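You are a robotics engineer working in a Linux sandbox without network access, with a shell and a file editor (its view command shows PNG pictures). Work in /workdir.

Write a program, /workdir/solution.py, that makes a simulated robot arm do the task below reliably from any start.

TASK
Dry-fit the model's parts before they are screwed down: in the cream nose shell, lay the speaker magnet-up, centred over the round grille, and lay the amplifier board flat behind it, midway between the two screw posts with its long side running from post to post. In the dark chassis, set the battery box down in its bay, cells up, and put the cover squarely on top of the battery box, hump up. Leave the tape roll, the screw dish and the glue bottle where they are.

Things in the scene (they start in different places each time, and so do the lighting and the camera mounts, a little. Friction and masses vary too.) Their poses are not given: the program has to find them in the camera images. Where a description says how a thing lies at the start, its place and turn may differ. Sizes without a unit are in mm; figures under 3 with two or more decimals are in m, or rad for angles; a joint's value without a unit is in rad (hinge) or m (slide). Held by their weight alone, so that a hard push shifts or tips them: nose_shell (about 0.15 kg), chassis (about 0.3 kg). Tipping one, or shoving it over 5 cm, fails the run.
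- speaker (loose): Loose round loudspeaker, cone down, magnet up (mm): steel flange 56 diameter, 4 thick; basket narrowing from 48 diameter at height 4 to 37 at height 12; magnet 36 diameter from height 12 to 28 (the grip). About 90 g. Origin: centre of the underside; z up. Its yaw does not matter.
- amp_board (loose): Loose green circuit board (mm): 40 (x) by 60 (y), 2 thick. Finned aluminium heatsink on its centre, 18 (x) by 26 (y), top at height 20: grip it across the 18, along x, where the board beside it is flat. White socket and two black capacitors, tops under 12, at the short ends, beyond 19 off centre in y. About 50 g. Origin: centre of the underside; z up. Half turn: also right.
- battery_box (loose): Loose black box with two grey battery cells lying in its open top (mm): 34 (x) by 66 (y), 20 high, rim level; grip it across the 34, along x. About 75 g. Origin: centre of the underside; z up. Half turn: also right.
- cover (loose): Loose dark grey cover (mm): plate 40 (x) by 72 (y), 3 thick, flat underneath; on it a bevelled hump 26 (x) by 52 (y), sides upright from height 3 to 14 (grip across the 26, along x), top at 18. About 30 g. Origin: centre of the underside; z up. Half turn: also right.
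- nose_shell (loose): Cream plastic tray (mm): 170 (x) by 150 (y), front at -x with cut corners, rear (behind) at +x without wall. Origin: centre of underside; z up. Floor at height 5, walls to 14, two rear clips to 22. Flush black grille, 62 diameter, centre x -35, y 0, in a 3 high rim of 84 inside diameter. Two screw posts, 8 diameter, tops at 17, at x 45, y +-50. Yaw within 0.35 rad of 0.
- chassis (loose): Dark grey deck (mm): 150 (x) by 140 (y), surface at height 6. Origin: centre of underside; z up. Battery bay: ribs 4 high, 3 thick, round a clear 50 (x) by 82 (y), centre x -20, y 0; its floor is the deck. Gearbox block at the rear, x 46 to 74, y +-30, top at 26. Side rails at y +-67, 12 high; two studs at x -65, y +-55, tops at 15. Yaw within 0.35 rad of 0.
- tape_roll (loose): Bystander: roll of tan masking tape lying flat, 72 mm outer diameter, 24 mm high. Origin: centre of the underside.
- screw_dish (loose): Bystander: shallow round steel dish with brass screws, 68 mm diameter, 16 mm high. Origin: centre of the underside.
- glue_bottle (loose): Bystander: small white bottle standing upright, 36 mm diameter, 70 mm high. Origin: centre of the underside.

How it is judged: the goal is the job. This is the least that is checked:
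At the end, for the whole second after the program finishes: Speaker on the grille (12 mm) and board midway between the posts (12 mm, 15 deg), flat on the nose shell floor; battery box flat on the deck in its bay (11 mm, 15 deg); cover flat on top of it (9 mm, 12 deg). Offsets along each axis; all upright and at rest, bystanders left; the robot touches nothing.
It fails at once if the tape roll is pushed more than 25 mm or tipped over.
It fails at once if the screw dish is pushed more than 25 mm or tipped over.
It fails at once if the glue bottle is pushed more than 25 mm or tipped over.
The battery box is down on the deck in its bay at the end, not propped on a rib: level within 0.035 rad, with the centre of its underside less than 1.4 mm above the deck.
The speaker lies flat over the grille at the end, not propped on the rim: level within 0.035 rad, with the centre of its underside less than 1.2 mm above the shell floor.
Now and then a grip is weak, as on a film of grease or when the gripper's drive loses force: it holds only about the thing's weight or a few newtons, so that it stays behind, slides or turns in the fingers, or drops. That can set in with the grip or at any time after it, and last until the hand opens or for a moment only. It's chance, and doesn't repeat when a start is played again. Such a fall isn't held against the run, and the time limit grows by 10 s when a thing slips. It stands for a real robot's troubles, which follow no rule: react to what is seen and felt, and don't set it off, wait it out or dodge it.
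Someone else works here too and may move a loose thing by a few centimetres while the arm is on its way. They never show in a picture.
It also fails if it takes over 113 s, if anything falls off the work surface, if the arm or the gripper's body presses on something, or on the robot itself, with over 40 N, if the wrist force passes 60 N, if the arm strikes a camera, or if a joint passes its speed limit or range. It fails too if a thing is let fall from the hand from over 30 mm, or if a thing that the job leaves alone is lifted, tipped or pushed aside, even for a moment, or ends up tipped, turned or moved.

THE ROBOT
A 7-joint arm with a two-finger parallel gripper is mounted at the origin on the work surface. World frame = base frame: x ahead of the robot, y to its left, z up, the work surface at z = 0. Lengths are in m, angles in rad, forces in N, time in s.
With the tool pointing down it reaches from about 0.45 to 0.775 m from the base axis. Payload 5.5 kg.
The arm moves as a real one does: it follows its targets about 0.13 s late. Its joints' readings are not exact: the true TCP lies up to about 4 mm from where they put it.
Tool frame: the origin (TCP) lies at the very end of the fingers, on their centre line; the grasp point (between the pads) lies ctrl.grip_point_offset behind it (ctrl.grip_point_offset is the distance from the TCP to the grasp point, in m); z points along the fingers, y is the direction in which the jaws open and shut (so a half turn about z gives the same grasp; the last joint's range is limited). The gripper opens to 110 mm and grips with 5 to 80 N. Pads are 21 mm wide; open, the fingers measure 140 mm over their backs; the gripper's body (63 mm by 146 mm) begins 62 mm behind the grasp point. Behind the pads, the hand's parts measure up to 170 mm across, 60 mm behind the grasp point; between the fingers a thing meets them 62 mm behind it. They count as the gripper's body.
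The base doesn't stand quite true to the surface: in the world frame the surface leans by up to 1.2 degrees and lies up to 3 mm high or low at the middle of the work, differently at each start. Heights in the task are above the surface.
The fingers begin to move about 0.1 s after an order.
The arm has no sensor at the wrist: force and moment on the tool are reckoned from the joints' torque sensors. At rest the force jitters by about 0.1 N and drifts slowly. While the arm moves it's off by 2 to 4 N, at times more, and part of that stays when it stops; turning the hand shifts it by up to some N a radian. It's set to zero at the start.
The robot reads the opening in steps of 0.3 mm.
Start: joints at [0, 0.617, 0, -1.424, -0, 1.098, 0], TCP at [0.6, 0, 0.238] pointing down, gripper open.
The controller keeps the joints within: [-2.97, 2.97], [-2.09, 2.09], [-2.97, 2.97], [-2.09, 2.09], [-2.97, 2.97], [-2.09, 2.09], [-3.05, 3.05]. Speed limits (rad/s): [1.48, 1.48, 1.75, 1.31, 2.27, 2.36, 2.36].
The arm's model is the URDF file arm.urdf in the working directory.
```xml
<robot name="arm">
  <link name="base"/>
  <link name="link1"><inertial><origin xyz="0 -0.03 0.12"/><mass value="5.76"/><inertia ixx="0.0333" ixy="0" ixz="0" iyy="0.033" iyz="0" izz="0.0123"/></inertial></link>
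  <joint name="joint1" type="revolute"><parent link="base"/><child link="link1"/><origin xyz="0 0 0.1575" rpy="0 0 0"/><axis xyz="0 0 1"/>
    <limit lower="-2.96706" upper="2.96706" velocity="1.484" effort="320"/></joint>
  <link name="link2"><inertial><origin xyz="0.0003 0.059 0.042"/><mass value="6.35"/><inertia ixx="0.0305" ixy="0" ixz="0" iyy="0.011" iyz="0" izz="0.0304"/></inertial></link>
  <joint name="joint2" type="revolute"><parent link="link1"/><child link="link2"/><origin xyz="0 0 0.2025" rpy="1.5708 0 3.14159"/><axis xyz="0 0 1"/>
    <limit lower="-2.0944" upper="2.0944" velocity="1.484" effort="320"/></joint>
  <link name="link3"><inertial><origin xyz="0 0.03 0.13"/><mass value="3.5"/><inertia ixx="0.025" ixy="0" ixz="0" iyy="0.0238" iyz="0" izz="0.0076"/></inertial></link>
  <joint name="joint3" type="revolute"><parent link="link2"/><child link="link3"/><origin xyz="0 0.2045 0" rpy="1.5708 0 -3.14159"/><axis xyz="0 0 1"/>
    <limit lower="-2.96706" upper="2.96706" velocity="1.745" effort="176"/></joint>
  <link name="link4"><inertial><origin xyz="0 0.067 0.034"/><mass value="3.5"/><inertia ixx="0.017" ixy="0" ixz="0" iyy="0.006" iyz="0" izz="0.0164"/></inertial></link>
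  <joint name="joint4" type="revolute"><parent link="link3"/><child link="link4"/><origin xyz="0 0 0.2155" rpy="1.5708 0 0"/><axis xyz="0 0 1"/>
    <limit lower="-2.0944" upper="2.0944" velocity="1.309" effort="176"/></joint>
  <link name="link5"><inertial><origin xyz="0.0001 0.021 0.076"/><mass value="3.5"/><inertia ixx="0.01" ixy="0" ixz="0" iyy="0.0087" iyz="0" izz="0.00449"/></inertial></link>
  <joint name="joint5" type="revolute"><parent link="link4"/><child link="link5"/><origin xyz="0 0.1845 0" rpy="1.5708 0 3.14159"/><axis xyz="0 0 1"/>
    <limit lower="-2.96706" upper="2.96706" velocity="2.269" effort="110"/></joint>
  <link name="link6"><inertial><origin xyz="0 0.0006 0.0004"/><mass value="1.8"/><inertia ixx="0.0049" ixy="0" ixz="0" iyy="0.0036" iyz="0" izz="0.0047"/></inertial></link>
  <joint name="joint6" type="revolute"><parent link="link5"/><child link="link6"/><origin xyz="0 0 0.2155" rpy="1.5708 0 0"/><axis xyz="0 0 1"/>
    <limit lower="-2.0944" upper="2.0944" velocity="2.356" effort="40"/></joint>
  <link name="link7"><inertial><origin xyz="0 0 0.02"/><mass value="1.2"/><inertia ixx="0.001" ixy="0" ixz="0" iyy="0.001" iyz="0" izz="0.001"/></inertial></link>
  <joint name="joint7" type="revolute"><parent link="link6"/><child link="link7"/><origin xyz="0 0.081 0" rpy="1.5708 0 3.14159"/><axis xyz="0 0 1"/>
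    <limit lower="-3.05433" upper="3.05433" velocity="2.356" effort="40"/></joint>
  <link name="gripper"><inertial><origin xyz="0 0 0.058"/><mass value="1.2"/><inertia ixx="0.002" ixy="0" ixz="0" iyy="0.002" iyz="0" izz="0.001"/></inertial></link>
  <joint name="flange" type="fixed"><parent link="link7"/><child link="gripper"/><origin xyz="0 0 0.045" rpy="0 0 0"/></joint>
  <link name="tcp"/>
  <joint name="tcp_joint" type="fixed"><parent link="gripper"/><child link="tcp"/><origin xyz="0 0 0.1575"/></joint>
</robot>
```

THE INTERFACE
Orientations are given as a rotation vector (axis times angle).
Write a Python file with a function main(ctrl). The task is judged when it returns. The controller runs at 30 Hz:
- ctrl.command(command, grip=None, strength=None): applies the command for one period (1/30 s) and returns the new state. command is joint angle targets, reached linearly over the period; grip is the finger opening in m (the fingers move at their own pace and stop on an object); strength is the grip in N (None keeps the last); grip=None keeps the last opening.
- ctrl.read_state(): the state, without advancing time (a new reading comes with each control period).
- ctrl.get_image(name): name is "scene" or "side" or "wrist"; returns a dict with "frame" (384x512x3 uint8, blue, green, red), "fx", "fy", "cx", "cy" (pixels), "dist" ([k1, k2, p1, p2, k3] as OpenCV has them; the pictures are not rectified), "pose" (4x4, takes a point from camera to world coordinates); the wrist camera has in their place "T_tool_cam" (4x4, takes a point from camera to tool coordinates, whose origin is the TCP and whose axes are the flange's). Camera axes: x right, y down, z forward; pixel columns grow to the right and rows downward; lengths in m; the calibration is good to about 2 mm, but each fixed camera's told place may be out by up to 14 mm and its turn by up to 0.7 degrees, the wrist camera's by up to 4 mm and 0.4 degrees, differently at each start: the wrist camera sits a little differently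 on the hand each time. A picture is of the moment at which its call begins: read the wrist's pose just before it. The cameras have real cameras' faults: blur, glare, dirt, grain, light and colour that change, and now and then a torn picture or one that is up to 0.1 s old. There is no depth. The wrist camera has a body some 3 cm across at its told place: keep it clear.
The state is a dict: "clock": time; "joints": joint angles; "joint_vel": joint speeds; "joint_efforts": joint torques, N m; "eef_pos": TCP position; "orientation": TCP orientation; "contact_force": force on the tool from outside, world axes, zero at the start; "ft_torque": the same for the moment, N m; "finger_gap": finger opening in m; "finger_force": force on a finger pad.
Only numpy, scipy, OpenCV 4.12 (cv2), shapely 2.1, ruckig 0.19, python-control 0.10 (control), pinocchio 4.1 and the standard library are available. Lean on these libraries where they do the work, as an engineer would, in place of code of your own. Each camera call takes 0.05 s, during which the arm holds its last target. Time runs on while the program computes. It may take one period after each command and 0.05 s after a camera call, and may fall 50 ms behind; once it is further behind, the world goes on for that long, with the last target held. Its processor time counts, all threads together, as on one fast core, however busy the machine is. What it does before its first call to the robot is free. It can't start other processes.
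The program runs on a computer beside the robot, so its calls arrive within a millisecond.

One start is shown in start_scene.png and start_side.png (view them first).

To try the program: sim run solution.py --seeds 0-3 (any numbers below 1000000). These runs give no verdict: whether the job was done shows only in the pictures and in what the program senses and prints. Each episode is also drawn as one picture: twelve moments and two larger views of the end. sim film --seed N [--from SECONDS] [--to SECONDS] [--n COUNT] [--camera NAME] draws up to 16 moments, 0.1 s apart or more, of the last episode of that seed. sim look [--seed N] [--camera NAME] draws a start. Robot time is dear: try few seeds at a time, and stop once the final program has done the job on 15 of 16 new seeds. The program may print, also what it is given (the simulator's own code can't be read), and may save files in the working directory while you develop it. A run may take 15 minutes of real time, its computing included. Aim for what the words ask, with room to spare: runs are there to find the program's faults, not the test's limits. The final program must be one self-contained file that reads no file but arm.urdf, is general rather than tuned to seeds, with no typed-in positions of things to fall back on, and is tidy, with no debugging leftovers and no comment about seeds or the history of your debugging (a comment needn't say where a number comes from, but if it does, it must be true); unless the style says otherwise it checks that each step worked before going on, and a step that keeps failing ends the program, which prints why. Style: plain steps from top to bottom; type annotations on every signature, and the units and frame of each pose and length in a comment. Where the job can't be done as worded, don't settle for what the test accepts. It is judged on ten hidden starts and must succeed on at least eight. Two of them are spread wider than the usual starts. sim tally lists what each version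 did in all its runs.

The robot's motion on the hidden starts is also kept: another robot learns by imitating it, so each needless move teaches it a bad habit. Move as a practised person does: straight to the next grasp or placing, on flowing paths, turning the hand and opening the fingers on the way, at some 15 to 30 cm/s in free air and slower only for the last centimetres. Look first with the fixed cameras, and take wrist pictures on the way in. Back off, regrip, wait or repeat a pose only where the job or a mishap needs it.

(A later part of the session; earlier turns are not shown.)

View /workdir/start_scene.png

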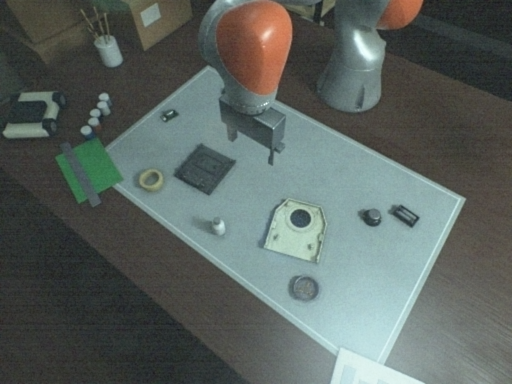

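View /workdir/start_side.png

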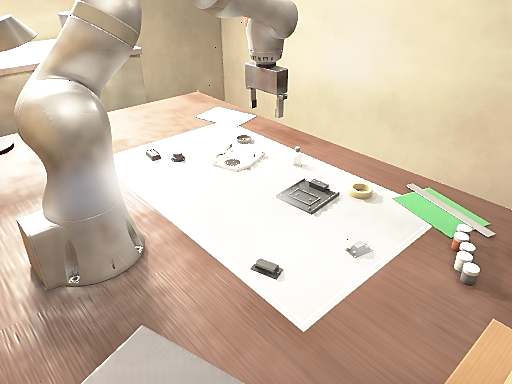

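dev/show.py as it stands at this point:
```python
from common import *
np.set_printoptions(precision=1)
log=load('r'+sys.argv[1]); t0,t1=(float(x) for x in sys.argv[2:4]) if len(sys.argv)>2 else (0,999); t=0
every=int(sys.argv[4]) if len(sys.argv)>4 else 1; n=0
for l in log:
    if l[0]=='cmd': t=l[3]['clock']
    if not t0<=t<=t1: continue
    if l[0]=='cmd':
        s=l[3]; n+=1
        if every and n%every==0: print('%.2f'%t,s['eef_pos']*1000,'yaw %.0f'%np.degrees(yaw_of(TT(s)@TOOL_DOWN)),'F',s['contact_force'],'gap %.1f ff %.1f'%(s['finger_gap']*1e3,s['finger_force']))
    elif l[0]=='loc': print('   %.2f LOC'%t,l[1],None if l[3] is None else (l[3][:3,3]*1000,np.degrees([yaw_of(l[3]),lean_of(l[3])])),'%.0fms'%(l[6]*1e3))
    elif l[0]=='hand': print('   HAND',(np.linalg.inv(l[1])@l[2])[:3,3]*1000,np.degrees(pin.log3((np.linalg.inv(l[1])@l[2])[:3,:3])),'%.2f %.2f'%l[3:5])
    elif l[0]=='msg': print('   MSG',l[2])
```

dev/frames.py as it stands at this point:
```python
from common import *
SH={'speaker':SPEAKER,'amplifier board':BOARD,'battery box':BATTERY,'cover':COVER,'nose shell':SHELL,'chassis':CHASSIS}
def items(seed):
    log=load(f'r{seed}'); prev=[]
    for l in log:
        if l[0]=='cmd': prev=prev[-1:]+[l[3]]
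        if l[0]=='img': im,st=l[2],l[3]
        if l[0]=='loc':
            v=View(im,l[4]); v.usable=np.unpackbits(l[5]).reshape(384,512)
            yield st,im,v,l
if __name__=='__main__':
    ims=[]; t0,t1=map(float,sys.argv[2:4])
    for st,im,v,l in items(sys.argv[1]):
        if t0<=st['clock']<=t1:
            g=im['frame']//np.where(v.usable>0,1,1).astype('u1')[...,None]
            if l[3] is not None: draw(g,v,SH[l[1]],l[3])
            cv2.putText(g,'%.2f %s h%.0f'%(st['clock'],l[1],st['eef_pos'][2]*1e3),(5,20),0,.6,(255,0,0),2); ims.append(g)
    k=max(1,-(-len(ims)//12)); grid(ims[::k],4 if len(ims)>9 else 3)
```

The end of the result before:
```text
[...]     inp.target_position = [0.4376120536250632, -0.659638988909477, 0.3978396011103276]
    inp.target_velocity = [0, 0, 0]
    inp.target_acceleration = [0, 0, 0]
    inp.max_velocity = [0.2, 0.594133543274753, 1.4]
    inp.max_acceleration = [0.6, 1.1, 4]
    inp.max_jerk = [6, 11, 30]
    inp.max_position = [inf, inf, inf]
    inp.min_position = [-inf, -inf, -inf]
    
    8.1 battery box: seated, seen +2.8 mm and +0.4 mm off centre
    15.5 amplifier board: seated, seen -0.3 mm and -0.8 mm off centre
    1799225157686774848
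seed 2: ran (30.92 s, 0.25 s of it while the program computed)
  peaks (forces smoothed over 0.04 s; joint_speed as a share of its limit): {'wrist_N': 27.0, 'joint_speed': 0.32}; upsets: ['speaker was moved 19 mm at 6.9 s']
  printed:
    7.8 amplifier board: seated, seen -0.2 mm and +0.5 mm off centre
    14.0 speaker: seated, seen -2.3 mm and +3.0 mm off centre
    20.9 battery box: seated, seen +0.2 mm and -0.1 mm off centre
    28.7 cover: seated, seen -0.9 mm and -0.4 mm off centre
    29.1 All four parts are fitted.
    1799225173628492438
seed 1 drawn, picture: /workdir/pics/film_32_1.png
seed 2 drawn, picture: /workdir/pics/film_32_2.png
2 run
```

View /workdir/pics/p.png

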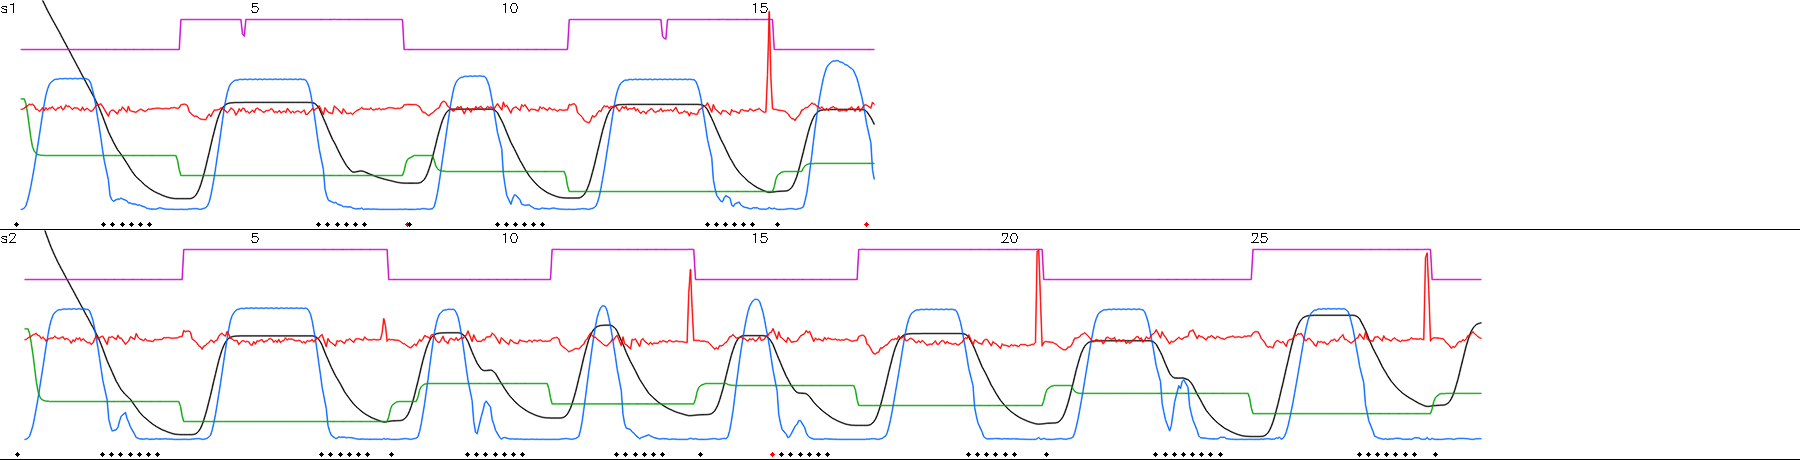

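```bash
cd /workdir; wc -l solution.py; grep -n '^def \|^class ' solution.py | awk '{print $2}' | cut -d'(' -f1 | sort | uniq -d; python3 dev/show.py 1 4.6 5.0; python3 dev/show.py 1 6.2 8.3 4; python3 dev/show.py 1 14.9 15.5;python3 dev/show.py 2 20.4 20.9; python3 dev/show.py 2 0 30 0 | grep -E 'MSG|LOC cover'; python3 dev/frames.py 1 6.2 8.3
```

View /workdir/pics/r.png

```text
1121 solution.py
4.61 [ 591.3 -278.8  106.6] yaw -73 F [-6.1 -0.3  0.4] gap 33.9 ff 15.0
4.64 [ 595.1 -271.2  106.7] yaw -73 F [-5.7 -0.6  0.1] gap 33.9 ff 15.0
4.67 [ 598.9 -263.5  106.8] yaw -74 F [-5.7  0.5 -0.5] gap 33.9 ff 15.0
4.71 [ 602.6 -255.8  106.9] yaw -74 F [-5.2  0.7 -1.8] gap 33.9 ff 15.0
4.74 [ 606.2 -247.9  106.9] yaw -74 F [-5.   0.9 -1.1] gap 33.9 ff 15.0
4.78 [ 609.7 -240.   107. ] yaw -75 F [-5.3  1.1  0.2] gap 33.9 ff 15.0
4.81 [ 613.2 -232.1  107. ] yaw -75 F [-4.3  1.  -0.6] gap 33.9 ff 14.9
4.84 [ 616.5 -224.   107. ] yaw -76 F [-4.7  0.2  0.4] gap 33.9 ff 7.8
4.88 [ 619.7 -216.   107. ] yaw -76 F [-4.8 -0.2  0.3] gap 33.9 ff 6.7
4.91 [ 622.8 -207.9  107. ] yaw -76 F [-6.1 -0.3 -0.8] gap 33.9 ff 15.0
4.94 [ 625.8 -199.8  107. ] yaw -77 F [-4.9 -0.3 -0.6] gap 33.9 ff 15.0
4.97 [ 628.7 -191.6  107. ] yaw -77 F [-5.2 -0.3 -1.2] gap 33.9 ff 15.0
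6.31 [655.1 141.8 105.1] yaw -93 F [-7.9  3.5  0.3] gap 33.9 ff 15.0
   HAND [ 0.1 -0.4 -3.3] [-0.9 -0.  -0.1] 0.29 0.73
   6.38 LOC chassis (array([674.9, 161.5,   1.7]), array([-3.4,  0. ])) 56ms
6.49 [653.  158.5  87.6] yaw -95 F [-5.6  2.5  0.6] gap 33.9 ff 15.0
   HAND [ 0.1  1.7 -7.1] [12.4 -0.  -0.2] 0.30 0.83
   6.56 LOC chassis (array([674.8, 162.3,   1.4]), array([-3.6,  0. ])) 59ms
6.67 [654.  161.5  67.1] yaw -94 F [-5.9  2.5  1.1] gap 33.9 ff 15.0
   HAND [ 0.1  0.7 -8.2] [10.4 -0.  -0.2] 0.28 0.84
   6.74 LOC chassis (array([674.7, 162. ,   2. ]), array([-3.7,  0. ])) 48ms
6.86 [654.7 162.9  49.2] yaw -94 F [-5.5  3.   0.2] gap 33.9 ff 15.0
   HAND [-0.1 -1.1 -1.4] [-1.2  0.   0. ] 0.28 0.84
   6.92 LOC chassis (array([674.7, 162. ,   2.1]), array([-3.6,  0. ])) 63ms
7.04 [654.7 163.7  37.6] yaw -94 F [-4.9  2.2 -1.6] gap 33.9 ff 15.0
   HAND [-0.1 -0.5 -0.6] [ 0.5  0.  -0. ] 0.28 0.85
   7.11 LOC chassis (array([674.7, 162.1,   1.9]), array([-3.6,  0. ])) 54ms
7.22 [654.9 163.9  38.4] yaw -93 F [-5.2  1.7  0.6] gap 33.9 ff 15.0
   HAND [-0.1 -1.2 -1.4] [-1.2  0.   0. ] 0.28 0.85
   7.29 LOC chassis (array([674.7, 162.1,   2.1]), array([-3.6,  0. ])) 55ms
7.41 [654.8 163.9  34.9] yaw -93 F [-6.   1.4  0.5] gap 33.9 ff 15.0
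7.54 [654.8 164.   32.3] yaw -93 F [-6.8  1.9  0. ] gap 33.9 ff 15.0
7.67 [654.8 164.   30.3] yaw -93 F [-6.2  1.7  0.1] gap 33.9 ff 15.0
7.81 [654.8 164.   28.7] yaw -93 F [-5.9  1.8  0.6] gap 33.9 ff 15.0
7.94 [654.8 164.   27.1] yaw -93 F [-5.9  1.4  0.4] gap 33.9 ff 15.0
8.07 [654.8 164.   26.4] yaw -93 F [-5.6  1.4  1.6] gap 38.6 ff 0.0
   8.14 LOC battery box None 48ms
   8.14 LOC battery box (array([657.6, 163.5,   6.7]), array([173.5,   0. ])) 44ms
   MSG battery box: seated, seen +2.8 mm and +0.4 mm off centre
14.96 [ 607.5 -111.    28. ] yaw -72 F [-6.   1.4 -0.6] gap 18.0 ff 15.0
14.99 [ 607.5 -110.9   26.8] yaw -72 F [-5.3  0.8  0.2] gap 18.0 ff 15.0
15.03 [ 607.5 -110.9   25.6] yaw -72 F [-5.3  0.4 -0.1] gap 18.0 ff 15.0
15.06 [ 607.4 -110.8   24.4] yaw -72 F [-5.7  0.8 -0.5] gap 18.0 ff 15.0
   HAND [ 0.1 -0.1 -4.9] [ 2.1 -0.  -0.1] 0.44 0.45
   15.06 LOC nose shell (array([ 564.4, -124.3,    2.8]), array([17.9,  0. ])) 40ms
15.14 [ 607.2 -110.6   21.7] yaw -72 F [-5.9 -0.2  0. ] gap 18.0 ff 15.0
15.18 [ 607.2 -110.6   20.9] yaw -72 F [-5.6 -0.1  0.3] gap 18.0 ff 15.0
15.21 [ 607.2 -110.6   20.1] yaw -72 F [-5.7 -0.  -0.2] gap 18.0 ff 15.0
15.24 [ 607.2 -110.5   19.3] yaw -72 F [-5.5  0.3 -0.7] gap 18.0 ff 15.0
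15.28 [ 607.2 -110.5   18.6] yaw -72 F [-5.8  0.4 -0.9] gap 18.0 ff 15.0
15.31 [ 607.2 -110.5   17.9] yaw -72 F [-5.7  0.4 -0.8] gap 18.0 ff 15.0
15.34 [ 607.2 -110.5   17.3] yaw -72 F [-5.8  2.1 11.6] gap 18.0 ff 15.1
15.38 [ 607.3 -110.5   17.1] yaw -72 F [-12.1   1.9  32.7] gap 18.0 ff 15.1
15.41 [ 607.4 -110.5   17.2] yaw -72 F [-6.9  1.1 10.5] gap 18.0 ff 15.1
15.44 [ 607.3 -110.5   17.4] yaw -72 F [-5.  -0.1  0.3] gap 18.0 ff 15.0
15.47 [ 607.3 -110.5   17.6] yaw -72 F [-5.5 -0.   0. ] gap 22.7 ff 0.0
20.40 [571.2 -47.2  21.6] yaw 72 F [-0.5  1.4 -1.7] gap 33.9 ff 15.0
20.43 [571.2 -47.1  20.7] yaw 72 F [-0.6  1.3 -1.7] gap 33.9 ff 15.0
20.47 [571.2 -47.1  19.9] yaw 72 F [-0.4  1.2 -1.7] gap 33.9 ff 15.0
20.50 [571.2 -47.1  19.1] yaw 72 F [-0.3  1.4 -1.7] gap 33.9 ff 15.0
20.53 [571.2 -47.1  18.4] yaw 72 F [-0.2  1.  -2. ] gap 33.9 ff 15.0
20.57 [571.2 -47.1  17.8] yaw 72 F [-0.4  1.2 -2. ] gap 33.9 ff 15.0
20.60 [571.2 -47.1  17.2] yaw 72 F [-0.3  1.2 -1.9] gap 33.9 ff 15.0
20.63 [571.2 -47.1  16.6] yaw 72 F [-0.4  1.3 -1.6] gap 33.9 ff 15.0
20.67 [571.2 -47.1  16.1] yaw 72 F [-0.2  1.2 -1.7] gap 33.9 ff 15.0
20.70 [571.2 -47.1  15.7] yaw 72 F [-0.2  1.4 -0.9] gap 33.9 ff 15.0
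20.73 [571.2 -47.1  15.4] yaw 72 F [-6.2  1.4 29.3] gap 33.9 ff 15.0
20.77 [571.4 -47.1  15.3] yaw 72 F [-6.6  1.6 29.8] gap 33.9 ff 15.0
20.80 [571.4 -47.1  15.4] yaw 72 F [-2.8  1.2 12.8] gap 33.9 ff 15.0
20.83 [571.3 -47.1  15.5] yaw 72 F [-0.3  1.2 -2.1] gap 33.9 ff 15.0
20.87 [571.3 -47.1  15.7] yaw 72 F [-0.4  1.  -1. ] gap 38.6 ff 0.0
20.90 [571.2 -47.1  16. ] yaw 72 F [-0.4  1.  -0.7] gap 46.1 ff 0.0
   MSG likeness [0.74 0.99 0.72 0.86 0.67]
   MSG amplifier board: seated, seen -0.2 mm and +0.5 mm off centre
   MSG likeness [0.9  0.72 0.77 0.79]
   MSG speaker: seated, seen -2.3 mm and +3.0 mm off centre
   MSG likeness [0.95 0.83 0.6 ]
   MSG battery box: seated, seen +0.2 mm and -0.1 mm off centre
   23.12 LOC cover (array([ 418. , -332.6,   -2.1]), array([152.5,   0. ])) 55ms
   23.30 LOC cover (array([ 418.2, -331.7,   -3.3]), array([152.8,   0. ])) 52ms
   MSG likeness [0.96 0.7 ]
   23.48 LOC cover (array([ 417.7, -332.8,   -3.5]), array([152.6,   0. ])) 44ms
   23.67 LOC cover (array([ 417.1, -333.8,   -4.8]), array([152.6,   0. ])) 52ms
   23.85 LOC cover (array([ 417.7, -332.6,   -4.1]), array([152.7,   0. ])) 48ms
   24.03 LOC cover (array([ 418. , -331.9,   -4.2]), array([152.8,   0. ])) 52ms
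   24.22 LOC cover (array([ 418. , -331.9,   -3.8]), array([152.7,   0. ])) 48ms
   24.40 LOC cover (array([ 417.8, -332. ,   -4.1]), array([152.8,   0. ])) 60ms
   28.70 LOC cover (array([570.4, -47.3,  29.6]), array([-17.3,   0. ])) 48ms
   MSG cover: seated, seen -0.9 mm and -0.4 mm off centre
   MSG All four parts are fitted.
```

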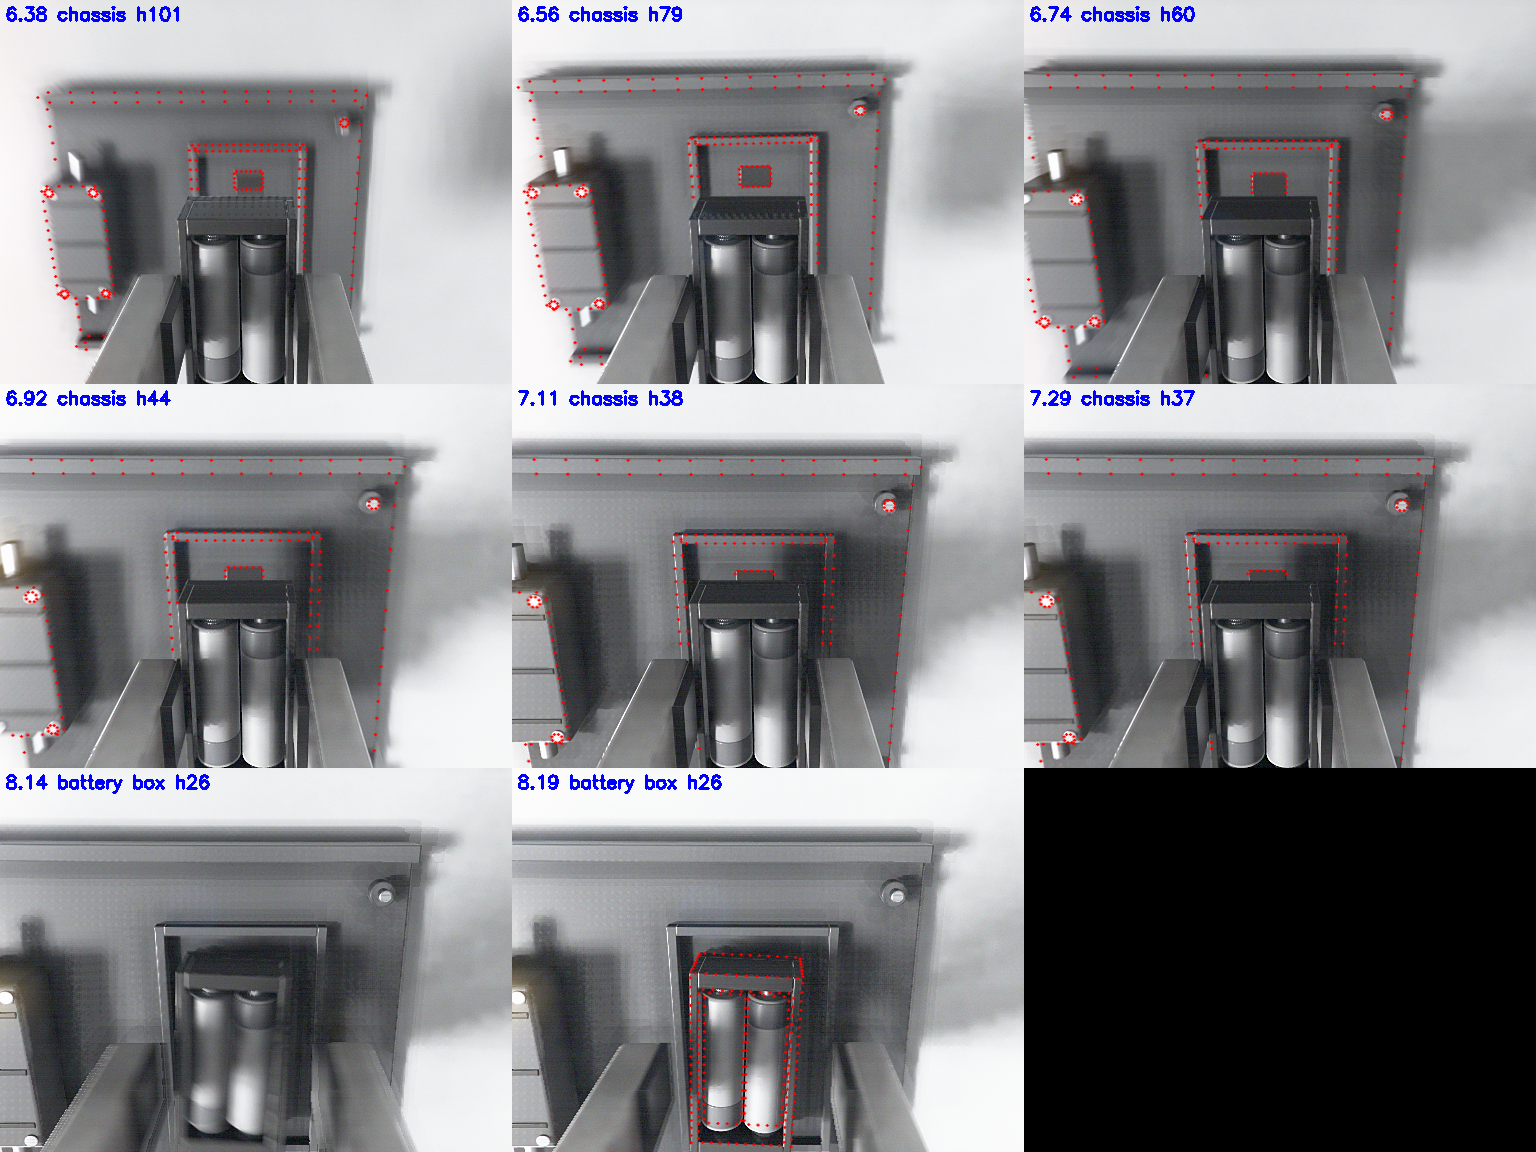

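```bash
cd /workdir && sed -n 1,560p solution.py
```

```bash
cd /workdir && sed -n 560,1130p solution.py | head -c 29000
```

```bash
cd /workdir && cat dev/run.py dev/ren.py dev/ed.py dev/show.py dev/plot.py dev/frames.py; ls data pics
```

```text
"""Dry-fit the speaker, amplifier board, battery box and cover in the nose shell and chassis.

The fixed cameras say roughly where things lie. On the way in to each grasp and each placing,
the edges of a model of the thing are fitted to wrist pictures and the hand steers to the result.

Units: m, rad, N, s, except for the shape tables, which are in mm. A pose is a 4x4 matrix that
takes a point from a thing's own frame (origin at the centre of its underside, z up) or from the
tool frame to the world frame, unless its comment names another frame.
"""
from collections import deque
from copy import copy
from dataclasses import dataclass, field
from itertools import product
from typing import Any, Callable, Sequence

import cv2
import numpy as np
import pinocchio as pin
import ruckig
from numpy.lib.stride_tricks import sliding_window_view
from scipy.optimize import linear_sum_assignment
from scipy.spatial import ConvexHull
from shapely import MultiPoint, Point, Polygon, contains_xy

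Array = np.ndarray
cv2.setNumThreads(1)


class Mishap(Exception):
    """A step did not work but can be tried again; the message says what happened."""


class Lost(Mishap):
    """A thing is not where it was thought to be."""


class GiveUp(Exception):
    """The job cannot be completed; the message says why."""


# ---------------------------------------------------------------- poses

def make_pose(position: Sequence[float], yaw: float = 0.0) -> Array:
    """Level pose at a position (m), turned by yaw (rad) about z."""
    pose = np.eye(4)
    pose[:3, :3] = pin.exp3(np.array([0.0, 0.0, yaw]))
    pose[:3, 3] = position
    return pose


def apply(pose: Array, points: Array) -> Array:
    """Points (m) taken from the pose's own frame to its parent frame."""
    return points @ pose[:3, :3].T + pose[:3, 3]


def yaw_of(pose: Array) -> float:
    """Heading (rad) of the pose's x axis in its parent frame."""
    return float(np.arctan2(pose[1, 0], pose[0, 0]))


def lean_of(pose: Array) -> float:
    """Angle (rad) between the pose's z axis and its parent frame's."""
    return float(np.arccos(np.clip(pose[2, 2], -1.0, 1.0)))


def wrap_half_turn(angle: float) -> float:
    """The angle (rad) nearest to zero that differs by whole half turns."""
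    return (angle + np.pi / 2) % np.pi - np.pi / 2


# ---------------------------------------------------------------- shapes

DARKER, LIGHTER = -1, 1


@dataclass
class Solid:
    """A convex piece of a thing, between two level outlines (corners in m, the thing's frame)."""
    bottom: Array
    top: Array
    edges: str = "t"                         # those that show: t(op), b(ottom), u(pright)
    inside: int = 0                          # DARKER or LIGHTER than what borders it, if known
    weight: float = 1.0                      # how densely its edges are sampled
    shade: tuple[float, float] = (0.3, 0.2)  # brightness of top and sides, as a share of the mat's
    sunk: bool = False                       # it lies in a hollow of another solid, and shows

    @property
    def corners(self) -> Array:
        """All corners (m, the thing's frame), the top ones first."""
        return np.vstack([self.top, self.bottom])


def prism(outline: Array, low: float, high: float, top: Array | None = None, **looks: Any) -> Solid:
    """Solid from an outline and two heights (mm); it tapers if a top outline is given."""
    upper = outline if top is None else top
    return Solid(np.c_[outline, np.full(len(outline), low)] / 1000,
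                 np.c_[upper, np.full(len(upper), high)] / 1000, **looks)


def rect(size_x: float, size_y: float, x: float = 0.0, y: float = 0.0) -> Array:
    """Outline of a rectangle centred at x, y (mm)."""
    return np.array([[-1, -1], [1, -1], [1, 1], [-1, 1]]) * [size_x / 2, size_y / 2] + [x, y]


def disc(diameter: float, x: float = 0.0, y: float = 0.0) -> Array:
    """Outline of a circle centred at x, y (mm)."""
    angles = np.linspace(0, 2 * np.pi, 24 if diameter > 20 else 8, endpoint=False)
    return np.c_[np.cos(angles), np.sin(angles)] * diameter / 2 + [x, y]


def strip(start: Array, end: Array, width: float) -> Array:
    """Outline of a straight wall along a centre line (mm)."""
    along = (end - start) / np.linalg.norm(end - start)
    across = np.array([-along[1], along[0]]) * width / 2
    return np.array([start - across, end - across, end + across, start + across])


class Shape:
    """A thing made of solids, listed from the bottom up, with points sampled along its edges."""

    def __init__(self, solids: list[Solid], spacing: float) -> None:
        """spacing: distance (m) between edge points."""
        self.solids = solids
        self.corners = np.vstack([solid.corners for solid in solids])            # m, own frame
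        self.radius = float(np.linalg.norm(self.corners[:, :2], axis=1).max())  # m
        grid = np.array(list(product(np.arange(-13, 14) * 0.003, repeat=2)))
        grid = grid[contains_xy(Polygon(solids[0].bottom).buffer(-0.002), grid)]
        self.underside = np.c_[grid, np.zeros(len(grid))]  # m, own frame: points a part may rest on
        samples = []
        for solid in solids:
            lines = {"t": (solid.top, np.roll(solid.top, -1, axis=0)),
                     "b": (solid.bottom, np.roll(solid.bottom, -1, axis=0)),
                     "u": (solid.bottom, solid.top)}
            for start, end in (line for kind in solid.edges for line in zip(*lines[kind])):
                length = np.linalg.norm(end - start)
                count = max(1, round(length * solid.weight / spacing))
                inward = (solid.corners.mean(axis=0) - (start + end) / 2) * [1, 1, 0]
                samples += [(start + (end - start) * (i + 0.5) / count, (end - start) / length,
                             inward * solid.inside, solid.sunk) for i in range(count)]
        # Each edge point (m, own frame), its edge's direction, and the way to its lighter side.
        self.points, self.tangents, self.lighter, self.sunk = (np.array(column) for column in zip(*samples))
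        faces = [np.unique(ConvexHull(solid.corners).equations.round(6), axis=0)
                 for solid in solids if np.ptp(solid.corners[:, 2]) > 0.0015]
        self.faces = np.vstack(faces)  # outward normal and offset of each face that can hide an edge
        self.first_face = np.cumsum([0] + [len(group) for group in faces[:-1]])
        self.clearances = (self.faces[:, :3] @ self.points.T + self.faces[:, 3:] + 1e-4).astype("f4")

    def edges_seen(self, pose: Array, eye: Array) -> Array:
        """Indices of the edge points that the shape does not hide from an eye (m, world)."""
        local_eye = apply(np.linalg.inv(pose), eye)
        rate = (self.faces[:, :3] @ local_eye + self.faces[:, 3]).astype("f4")[:, None] - self.clearances
        crossing = -self.clearances / np.where(rate == 0, np.float32(1e-9), rate)
        enters = np.maximum.reduceat(np.where(rate < 0, crossing, 0), self.first_face)
        leaves = np.minimum.reduceat(np.where(rate >= 0, crossing, 1), self.first_face)
        return np.flatnonzero(self.sunk | ~(np.maximum(enters, 0) < leaves).any(axis=0))

    def heights_at(self, places: Array) -> Array:
        """Height (m) of its upper side over places (x, y in m, own frame); -inf beside it."""
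        return np.max([np.where(contains_xy(Polygon(solid.top), places), solid.top[0, 2], -np.inf)
                       for solid in self.solids], axis=0)


def shell_shape() -> Shape:
    """Nose shell: floor, grille, walls and screw posts."""
    outline = np.array([[85, 75], [-37, 75], [-85, 49.5], [-85, -49.5], [-37, -75], [85, -75]], float)
    return Shape([prism(outline, 0, 5), prism(disc(62, -35), 4, 5.2, inside=DARKER)]
                 + [prism(strip(start, end, 3), 0, 14) for start, end in zip(outline, outline[1:])]
                 + [prism(disc(8, 45, y), 5, 17) for y in (-50, 50)], 0.005)


def chassis_shape() -> Shape:
    """Chassis. Its rails count for little, as their shadows look much like them."""
    return Shape([prism(rect(148.5, 129.5), 0, 6, inside=DARKER, weight=0.6)]
                 + [prism(rect(150, 4.5, 0, y), 0, 12, weight=0.5) for y in (-67, 67)]
                 + [prism(rect(3, 88, x), 6, 10) for x in (-46.5, 6.5)]
                 + [prism(rect(50, 3, -20, y), 6, 10, weight=1.5) for y in (-42.5, 42.5)]
                 + [prism(rect(14, 9.5, -20, y), 6, 6.4, inside=DARKER, weight=2) for y in (-25, 25)]
                 + [prism(disc(4, -65, y), 14, 15, inside=LIGHTER) for y in (-55, 55)]
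                 + [prism(rect(27, 58, 60), 6, 26)]
                 + [prism(disc(4, x, y), 26, 27, inside=LIGHTER) for x in (50, 70) for y in (-26, 26)], 0.005)


def finger_solids(gap: float) -> list[Solid]:
    """Pads and fingers at an opening (m), in the tool frame."""
    inner = gap * 1000 / 2
    return ([prism(rect(21, 3, 0, side * (inner + 1.5)), -26.5, 0, edges="tbu") for side in (-1, 1)]
            + [prism(rect(21, 11.8, 0, side * (inner + 8.9)), -70, 0, edges="tu") for side in (-1, 1)])


SPEAKER = Shape([prism(disc(55.7), 0, 4, edges="tb", inside=DARKER, shade=(0.23, 0.15)),
                 prism(disc(48), 4, 12, disc(37), edges="", shade=(0.23, 0.23)),
                 prism(disc(36), 12, 25, edges="", shade=(0.25, 0.25)),
                 prism(disc(33.5), 25, 28, shade=(0.75, 0.25))], 0.003)
BOARD = Shape([prism(rect(40, 60), 0, 2, inside=DARKER, shade=(0.2, 0.2))]
              + [prism(rect(20, 7, 0, y), 2, 10, edges="", shade=(0.75, 0.3)) for y in (-24.5, 24.5)]
              + [prism(rect(18, 26), 2, 20, shade=(0.7, 0.3))], 0.003)
BATTERY = Shape([prism(rect(34, 66), 0, 20, edges="tbu", inside=DARKER, shade=(0.2, 0.15)),
                 prism(rect(29, 56), 19, 20.2, inside=DARKER, shade=(0.2, 0.2))]
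                + [prism(rect(13, 49, x), 13.5, 14.5, inside=LIGHTER, shade=(0.63, 0.63), sunk=True)
                   for x in (-7, 7)], 0.003)
COVER = Shape([prism(rect(40, 72), 0, 3, inside=DARKER, shade=(0.3, 0.25)),
               prism(rect(26, 51), 3, 12),
               prism(rect(26, 51), 12, 18, rect(18.5, 50), shade=(0.27, 0.3))], 0.003)
DISH = Shape([prism(disc(68), 0, 16, shade=(0.5, 0.35)), prism(disc(54), 15, 16, shade=(0.65, 0.65))], 0.005)
SHELL, CHASSIS = shell_shape(), chassis_shape()


# ---------------------------------------------------------------- pictures

CHANNEL_MEAN = np.full((1, 3), 1 / 3, "f4")
HALF_CLEAR = 14.0  # grey levels per pixel at which an edge counts as half clear
SCATTER = np.random.default_rng(0).standard_normal((800, 6)).astype("f4")


class View:
    """One picture with its camera's calibration and a mask of the pixels that can be used."""

    def __init__(self, image: dict[str, Any], camera: Array) -> None:
        """camera: pose of the camera in the world."""
        self.frame = image["frame"].astype("f4")
        self.frame *= 128 / max(float(np.percentile(self.frame[::8, ::8], 75)), 20)
        self.matrix = np.array([[image["fx"], 0, image["cx"]], [0, image["fy"], image["cy"]], [0, 0, 1]])
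        self.distortion = np.asarray(image["dist"], float)
        self.camera = camera
        self.eye = camera[:3, 3]  # m, world
        self.usable = np.zeros(self.frame.shape[:2], np.uint8)
        self.usable[4:-4, 4:-4] = 1

    def project(self, points: Array) -> Array:
        """Pixels (column, row) of points (m, world)."""
        local = (points - self.eye) @ self.camera[:3, :3]
        flat = local[..., :2] / np.maximum(local[..., 2:], 0.01)
        square = np.minimum(flat[..., :1] ** 2 + flat[..., 1:] ** 2, 1.0)
        flat = flat * (1 + square * (self.distortion[0] + square * self.distortion[1]))
        return flat * self.matrix.diagonal()[:2] + self.matrix[:2, 2]

    def without(self, bodies: Sequence[Array]) -> "View":
        """The same picture with convex bodies masked, each given by its corners (m, world)."""
        view = copy(self)
        view.usable = self.usable.copy()
        for corners in bodies:
            hull = cv2.convexHull(self.project(corners).round().astype(np.int32))
            cv2.fillConvexPoly(view.usable, hull, 0)
            cv2.polylines(view.usable, [hull], True, 0, 5)
        return view

    def is_usable(self, pixels: Array) -> Array:
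        """Whether each pixel (column, row) is in the picture and not masked."""
        index = np.clip(pixels.round().astype(int), 0, np.array(self.usable.shape[::-1]) - 1)
        return self.usable[index[..., 1], index[..., 0]] > 0

    def onto_level(self, points: Array, height: float) -> Array:
        """x, y (m, world) where the sight lines through points (m, world) meet a level plane."""
        rays = points - self.eye
        return self.eye[:2] + rays[:, :2] * (height - self.eye[2]) / rays[:, 2:]

    def plan(self, corner: Array, size: tuple[int, int], cell: float) -> tuple[Array, Array]:
        """The picture redrawn on a level grid, and which cells are usable.

        Columns run along world x and rows along world y from corner (m, world), cell (m) apart.
        """
        columns, rows = np.meshgrid(np.arange(size[0]), np.arange(size[1]))
        points = corner + np.dstack([columns, rows, np.zeros_like(rows)]) * cell
        pixels = self.project(points).astype("f4")
        pixels_per_cell = cell * self.matrix[0, 0] / np.linalg.norm(points.mean(axis=(0, 1)) - self.eye)
        frame = cv2.blur(self.frame, (3, 3)) if pixels_per_cell > 2 else self.frame
        return (cv2.remap(frame, pixels, None, cv2.INTER_LINEAR, borderMode=cv2.BORDER_REPLICATE),
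                cv2.remap(self.usable, pixels, None, cv2.INTER_NEAREST))


def edge_field(plan: Array, usable: Array) -> Array:
    """Edge direction at each cell as a doubled angle, of length near 1 on a clear edge."""
    gx, gy = cv2.Sobel(plan, -1, 1, 0, scale=1 / 8), cv2.Sobel(plan, -1, 0, 1, scale=1 / 8)
    xx, yy, xy = (cv2.transform(a * b, CHANNEL_MEAN) for a, b in ((gx, gx), (gy, gy), (gx, gy)))
    weight = cv2.erode(usable, None) / (xx + yy + 6.0 ** 2)
    return cv2.GaussianBlur(cv2.merge([(xx - yy) * weight, 2 * xy * weight]), (3, 3), 0.7)


def search(view: View, shape: Shape, around: Array, reach: Sequence[float], yaws: Array,
           cell: float, count: int) -> list[Array]:
    """The best few level poses of a shape within reach (m, in x and y) of a point (m, world)."""
    level = around[2] + 0.008
    half = int((shape.radius + 0.012) / cell)
    steps = (np.asarray(reach) / cell).astype(int)
    corner = np.r_[around[:2] - (steps + half) * cell, level]
    edges = edge_field(*view.plan(corner, tuple(2 * (steps + half) + 1), cell))
    scores = []
    for yaw in yaws:
        pose = make_pose(around, yaw)
        seen = shape.edges_seen(pose, view.eye)
        points, tangents = shape.points[seen], shape.tangents[seen]
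        flat = view.onto_level(apply(pose, points), level)
        along = view.onto_level(apply(pose, points + 1e-3 * tangents), level) - flat
        doubled = 2 * np.arctan2(along[:, 0], -along[:, 1])
        cells = np.clip(((flat - around[:2]) / cell).round().astype(int) + half, 0, 2 * half)
        template = np.zeros((2 * half + 1, 2 * half + 1, 2), "f4")
        template[cells[:, 1], cells[:, 0]] = np.c_[np.cos(doubled), np.sin(doubled)]
        scores.append(cv2.matchTemplate(edges, template, cv2.TM_CCORR) / np.sqrt(len(points)))
    scores, poses = np.array(scores), []
    for _ in range(count):
        turn, row, column = np.unravel_index(scores.argmax(), scores.shape)
        poses.append(make_pose(around + np.r_[(np.array([column, row]) - steps) * cell, 0], yaws[turn]))
        scores[max(turn - 1, 0):turn + 2, max(row - 2, 0):row + 3, max(column - 2, 0):column + 3] = -np.inf
    return poses


def edge_slopes(view: View, pixels: Array, normals: Array, signs: Array, span: int) -> Array:
    """Contrast across each edge point, sampled along its normal from -span to span pixels.

    signs: whether the picture should get lighter (1) or darker (-1) along the normal, or either (0).
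    """
    line = (pixels[:, None] + normals[:, None] * np.arange(-span - 1, span + 2)[:, None]).astype("f4")
    sideways = (normals[:, None, ::-1] * [-1.0, 1.0]).astype("f4")
    profile = sum(cv2.remap(view.frame, line + k * sideways, None, cv2.INTER_LINEAR,
                            borderMode=cv2.BORDER_REPLICATE) for k in (-2, 0, 2))
    change = (profile[:, 2:] - profile[:, :-2]) / 6
    wrong_way = cv2.transform(change, CHANNEL_MEAN) * signs[:, None] < 0
    return np.sqrt(cv2.transform(change * change, CHANNEL_MEAN)) * np.where(wrong_way, 0.1, 1).astype("f4")


def edge_peaks(slopes: Array) -> Array:
    """Clarity (0..1) of the edge at each local maximum of contrast, zero elsewhere."""
    is_peak = slopes >= cv2.dilate(slopes, np.ones((1, 3), np.uint8))
    return np.where(is_peak, slopes / (slopes + HALF_CLEAR), 0).astype("f4")


def likeliest_step(peaks: Array, jacobian: Array) -> Array:
    """Pose change that lays most edge points on edges, by sampling; jacobian: pixels per unit change."""
    count, span = len(peaks), peaks.shape[1] // 2
    scales, axes = np.linalg.eigh(jacobian.T @ jacobian / count + 4.0 ** 2 * np.eye(6))
    per_pixel = axes / np.sqrt(scales)  # changes that each shift the edges by about a pixel
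    shifts = (jacobian @ per_pixel).T.astype("f4")
    rows = np.arange(count) * peaks.shape[1]
    best = np.zeros((1, 6), "f4")
    for spread, blur, keep in ((4.0, 2.0, 12), (1.4, 1.3, 4), (0.6, 0.9, 1)):
        nearness = np.exp(-0.5 * (np.arange(-4, 5) / blur) ** 2)
        padded = np.pad(peaks, ((0, 0), (4, 4)))
        support = np.max([w * padded[:, i:i + peaks.shape[1]] for i, w in enumerate(nearness)], axis=0)
        support[:, [0, -1]] = 0
        samples = SCATTER[:int(400 * np.sqrt(spread))]
        tries = np.vstack([best, np.resize(best, samples.shape) + spread * samples])
        columns = np.clip(tries @ shifts + (span + 0.5), 0, 2 * span).astype(int)
        best = tries[np.argsort(-support.take(columns + rows).sum(axis=1))[:keep]]
    return per_pixel @ best[0]


def fitted_step(slopes: Array, jacobian: Array, moved: Array) -> tuple[Array, float]:
    """Pose change that best lays the edge points on the nearest edges, and how well they then match."""
    span = slopes.shape[1] // 2
    steps = np.arange(-span, span + 1)
    peaks = edge_peaks(slopes)
    nearest = 1 + (peaks * np.exp(-0.5 * (steps / 2.0) ** 2))[:, 1:-1].argmax(axis=1)
    rows = np.arange(len(slopes))
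    before, middle, after = (slopes[rows, nearest + k] for k in (-1, 0, 1))
    offsets = steps[nearest] + np.clip((after - before) / np.maximum(4 * middle - 2 * (before + after), 1e-3), -0.5, 0.5)
    clarity, step = peaks[rows, nearest], np.zeros(6)
    for scale in (2.5, 1.5):
        weights = clarity / (1 + ((offsets - jacobian @ step) / scale) ** 2) ** 2 / 2
        step = np.linalg.solve(jacobian.T * weights @ jacobian + np.eye(6), jacobian.T @ (weights * offsets) - moved)
    return step, float((clarity * np.exp(-0.5 * ((offsets - jacobian @ step) / 1.3) ** 2)).mean())


@dataclass
class Fit:
    """A shape laid over a picture."""
    pose: Array
    match: float    # 0..1, how clearly the edge points in view lie on edges in the picture
    in_view: float  # share of the edge points facing the camera that are not cut off or masked


def refine(view: View, shape: Shape, start: Array, freedom: Array) -> Fit:
    """Move a pose until the shape's edges lie on the picture's.

    freedom: how far the pose may be expected to move along (m) and about (rad) its own axes.
    """
    pose, moved = start.copy(), np.zeros(6)
    facing = shape.edges_seen(pose, view.eye)
    match = in_view = 0.0
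    for turn in range(3):
        seen = facing[view.is_usable(view.project(apply(pose, shape.points[facing])))]
        points, in_view = shape.points[seen], len(seen) / len(facing)
        if len(points) < 20:
            return Fit(start, 0.0, in_view)
        nudged = points + 1e-4 * np.vstack([np.zeros(3), np.eye(3)])[:, None]
        projected = view.project(apply(pose, nudged))
        pixels, rates = projected[0], (projected[1:] - projected[0]) / 1e-4
        along = np.einsum("anp,na->np", rates, shape.tangents[seen])
        normals = along[:, ::-1] * [-1, 1] / np.linalg.norm(along, axis=1, keepdims=True)
        pull = np.einsum("anp,np->na", rates, normals)
        jacobian = np.c_[pull, np.cross(points, pull)] * freedom
        signs = np.sign((pull * shape.lighter[seen]).sum(axis=1))
        if turn == 0:
            step = likeliest_step(edge_peaks(edge_slopes(view, pixels, normals, signs, 20)), jacobian)
        else:
            step, match = fitted_step(edge_slopes(view, pixels, normals, signs, 5), jacobian, moved)
        moved += step
        pose = pose @ pin.exp6(step * freedom).homogeneous
    return Fit(pose, match, in_view)


def fit_fingers(view: View, gap: float) -> Fit:
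    """Where the fingers (opening gap, m) appear, in a wrist picture whose camera pose is in the tool frame."""
    fingers = Shape(finger_solids(gap), 0.0025)
    freedom = np.array([0.004, 0.004, 0.004, 0.001, 0.001, 0.007])
    starts = product((-0.002, 0.002), (-0.004, 0, 0.004), (-0.002, 0.002))
    return max((refine(view, fingers, make_pose(start), freedom) for start in starts), key=lambda fit: fit.match)


def portrait(view: View, shape: Shape, pose: Array, corner: Array, size: int, cell: float) -> Array:
    """How a shape would look on the mat in a square plan (see View.plan) of the picture."""
    canvas = np.full((2 * size, 2 * size), 200, np.uint8)
    for solid in shape.solids:
        flat = view.onto_level(apply(pose, solid.corners), corner[2])
        pixels = ((flat - corner[:2]) / cell * 2 * 16).astype(np.int32)
        cv2.fillConvexPoly(canvas, cv2.convexHull(pixels), 200 * solid.shade[1], shift=4)
        cv2.fillConvexPoly(canvas, pixels[:len(solid.top)], 200 * solid.shade[0], shift=4)
    return cv2.GaussianBlur(cv2.pyrDown(canvas).astype("f4"), (0, 0), 1.5)


def likeness(view: View, shapes: Sequence[Shape], spot: Array) -> tuple[Array, list[Array]]:
    """For each shape, how much the picture round a spot (m, world) resembles it (up to 1), and at what pose."""
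    cell, half, slack = 0.002, 26, 5
    size, corner = 2 * half + 1, spot + [-half * cell, -half * cell, 0.01]
    plan, usable = view.plan(corner - [slack * cell, slack * cell, 0], (size + 2 * slack,) * 2, cell)
    grey = cv2.GaussianBlur(cv2.transform(plan, CHANNEL_MEAN), (0, 0), 1.1)
    grey = np.minimum(grey / np.percentile(grey[usable > 0], 65), 0.95) ** 1.35 * 200  # plays down shadows and glints
    window = np.hypot(*np.mgrid[-half:half + 1, -half:half + 1]) <= half - 1
    patches, weights = (sliding_window_view(layer, (size, size))[:, :, window].reshape(-1, window.sum())
                        for layer in (grey, usable.astype("f4")))
    counts = weights.sum(axis=1, keepdims=True) + 1e-3
    patches = (patches - (patches * weights).sum(axis=1, keepdims=True) / counts) * weights
    patches /= np.linalg.norm(patches, axis=1, keepdims=True) + 1e-3
    scores, poses = [], []
    for shape in shapes:
        yaws = [0.0] if shape in (SPEAKER, DISH) else np.arange(12) * np.pi / 12
        looks = np.array([portrait(view, shape, make_pose(spot, yaw), corner, size, cell)[window] for yaw in yaws]).T
        spread = np.sqrt(np.maximum(weights @ looks ** 2 - (weights @ looks) ** 2 / counts, 1.0))
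        correlation = patches @ looks / spread
        shift, turn = np.unravel_index(correlation.argmax(), correlation.shape)
        row, column = divmod(shift, 2 * slack + 1)
        scores.append(correlation[shift, turn])
        poses.append(make_pose(spot + np.array([column - slack, row - slack, 0]) * cell, yaws[turn]))
    near = np.pad(window, slack) & (usable > 0)
    low, high = np.percentile(grey[near], (15, 70))
    tint = np.log(plan[near & (grey <= low)].mean(axis=0) / plan[near & (grey >= high)].mean(axis=0))
    green = np.clip(tint[1] - (tint[0] + tint[2]) / 2, 0, 0.12) - 0.04  # only the board is green
    return np.array(scores) + [green * (shape is BOARD) for shape in shapes], poses


def dark_spots(view: View) -> list[Array]:
    """Centres (m, world) of the part-sized dark patches within the arm's reach, darkest first."""
    cell, corner = 0.005, np.array([0.1, -0.7, 0.01])
    plan, usable = view.plan(corner, (150, 280), cell)
    grey = cv2.GaussianBlur(cv2.transform(plan, CHANNEL_MEAN), (0, 0), 0.8)
    mat = cv2.morphologyEx(grey, cv2.MORPH_CLOSE, cv2.getStructuringElement(cv2.MORPH_ELLIPSE, (17, 17)))
    darkness = cv2.GaussianBlur((1 - grey / (mat + 1)) * usable, (0, 0), 3.5)
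    peaks = (darkness >= cv2.dilate(darkness, np.ones((9, 9), np.uint8))) & (darkness > 0.1)
    peaks &= mat > 0.45 * np.percentile(mat[usable > 0], 75)
    rows, columns = np.nonzero(peaks & (cv2.erode(usable, np.ones((5, 5), np.uint8)) > 0))
    order = np.argsort(-darkness[rows, columns])
    spots = np.c_[corner[:2] + np.c_[columns, rows][order] * cell, np.zeros(len(order))]
    return [spot for spot in spots if 0.40 < np.hypot(spot[0], spot[1]) < 0.775]


# ---------------------------------------------------------------- the arm

PERIOD = 1 / 30          # s, one command
SHUTTER = 0.05           # s, for which a camera call holds the arm's target
REACH = (0.415, 0.795)   # m from the base axis, tool pointing down
TRAVEL_SPEED = 0.26      # m/s
LIFT_SPEED = 0.22        # m/s
GRIP_FORCE = 15.0        # N
TOOL_DOWN = np.diag([-1.0, 1.0, -1.0, 1.0])  # tool pointing down, in a level frame
BALL = np.array([np.array(p) / np.linalg.norm(p) for p in product((-1, 0, 1), repeat=3) if any(p)])

# The hand always points down, and moves in arm coordinates: radius (m) and bearing (rad) from the
# base, world z (m), and twist (rad) of the hand against the bearing.
RADIUS, BEARING, HEIGHT, TWIST = range(4)


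def to_coordinates(tool: Array) -> Array:
    """Arm coordinates of a tool pose."""
    x, y, z = tool[:3, 3]
    bearing = np.arctan2(y, x)
    return np.array([np.hypot(x, y), bearing, z, (yaw_of(tool) - bearing) % (2 * np.pi) - np.pi])


def to_tool_pose(coordinates: Array) -> Array:
    """Tool pose at arm coordinates."""
    radius, bearing, z, twist = coordinates
    return make_pose([radius * np.cos(bearing), radius * np.sin(bearing), z], bearing + twist) @ TOOL_DOWN


class Profile:
    """Jerk-limited motion of some arm coordinates that arrive together, replanned at every step."""

    def __init__(self, axes: list[int], acceleration: list[float], jerk: list[float]) -> None:
        self.axes, count = axes, len(axes)
        self.planner, self.path, self.plan = ruckig.Ruckig(count), ruckig.Trajectory(count), ruckig.InputParameter(count)
        self.plan.max_acceleration, self.plan.max_jerk = acceleration, jerk

    def advance(self, at: Array, goal: Array, speeds: Array, span: float) -> list[float]:
        """Its coordinates a span (s) later; at, goal and the top speeds cover all arm coordinates."""
        self.plan.current_position, self.plan.target_position = at[self.axes].tolist(), goal[self.axes].tolist()
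        self.plan.max_velocity = speeds[self.axes].tolist()
        self.planner.calculate(self.plan, self.path)
        position, self.plan.current_velocity, self.plan.current_acceleration = self.path.at_time(span)
        return position

    def halt(self) -> None:
        """Drop the present speed and acceleration."""
        self.plan.current_velocity = self.plan.current_acceleration = [0.0] * len(self.axes)


class Arm:
    """Streams smooth motion towards a goal that may change at any time, and takes pictures."""

    def __init__(self, ctrl: Any) -> None:
        self.model = pin.buildModelFromUrdf("arm.urdf")
        self.data = self.model.createData()
        self.tcp = self.model.getFrameId("tcp")
        self.ctrl = ctrl
        self.state = ctrl.read_state()
        self.joints = np.array(self.state["joints"])  # rad, as last commanded
        self.at = to_coordinates(self.tool)           # arm coordinates, as last commanded
        self.opening: float | None = None             # m, as ordered
        self.camera: Array | None = None              # wrist camera's pose in the tool frame
        self.pushes = deque([0.0], maxlen=9)          # N, recent upward force on the tool
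        self.owed = 0.0                               # s of motion to make up after a picture
        self.sideways = Profile([RADIUS, BEARING, TWIST], [0.6, 1.1, 4.0], [6.0, 11.0, 30.0])
        self.vertical = Profile([HEIGHT], [1.0], [8.0])

    @property
    def tool(self) -> Array:
        """Tool pose as the joints read."""
        return pin.SE3(pin.exp3(np.array(self.state["orientation"])), np.array(self.state["eef_pos"])).homogeneous

    @property
    def gap(self) -> float:
        """Finger opening (m) as read."""
        return self.state["finger_gap"]

    @property
    def push(self) -> float:
        """Rise (N) of the upward force on the tool over its recent level."""
        return self.pushes[-1] - float(np.median(self.pushes))

    @property
    def sweep(self) -> float:
        """Sideways speed (m/s) of the wrist camera."""
        jacobian = pin.computeFrameJacobian(self.model, self.data, np.array(self.state["joints"]), self.tcp)
        velocity = jacobian @ self.state["joint_vel"]
        return float(np.linalg.norm((velocity[:3] + np.cross(velocity[3:], self.camera[:3, 3]))[:2]))

    def solve_joints(self, tool: Array) -> Array:
        """Joint angles (rad) near the last ones for a tool pose, with the elbow kept upright."""
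        joints = self.joints.copy()
        for _ in range(4):
            jacobian = pin.computeFrameJacobian(self.model, self.data, joints, self.tcp)
            pin.framesForwardKinematics(self.model, self.data, joints)
```

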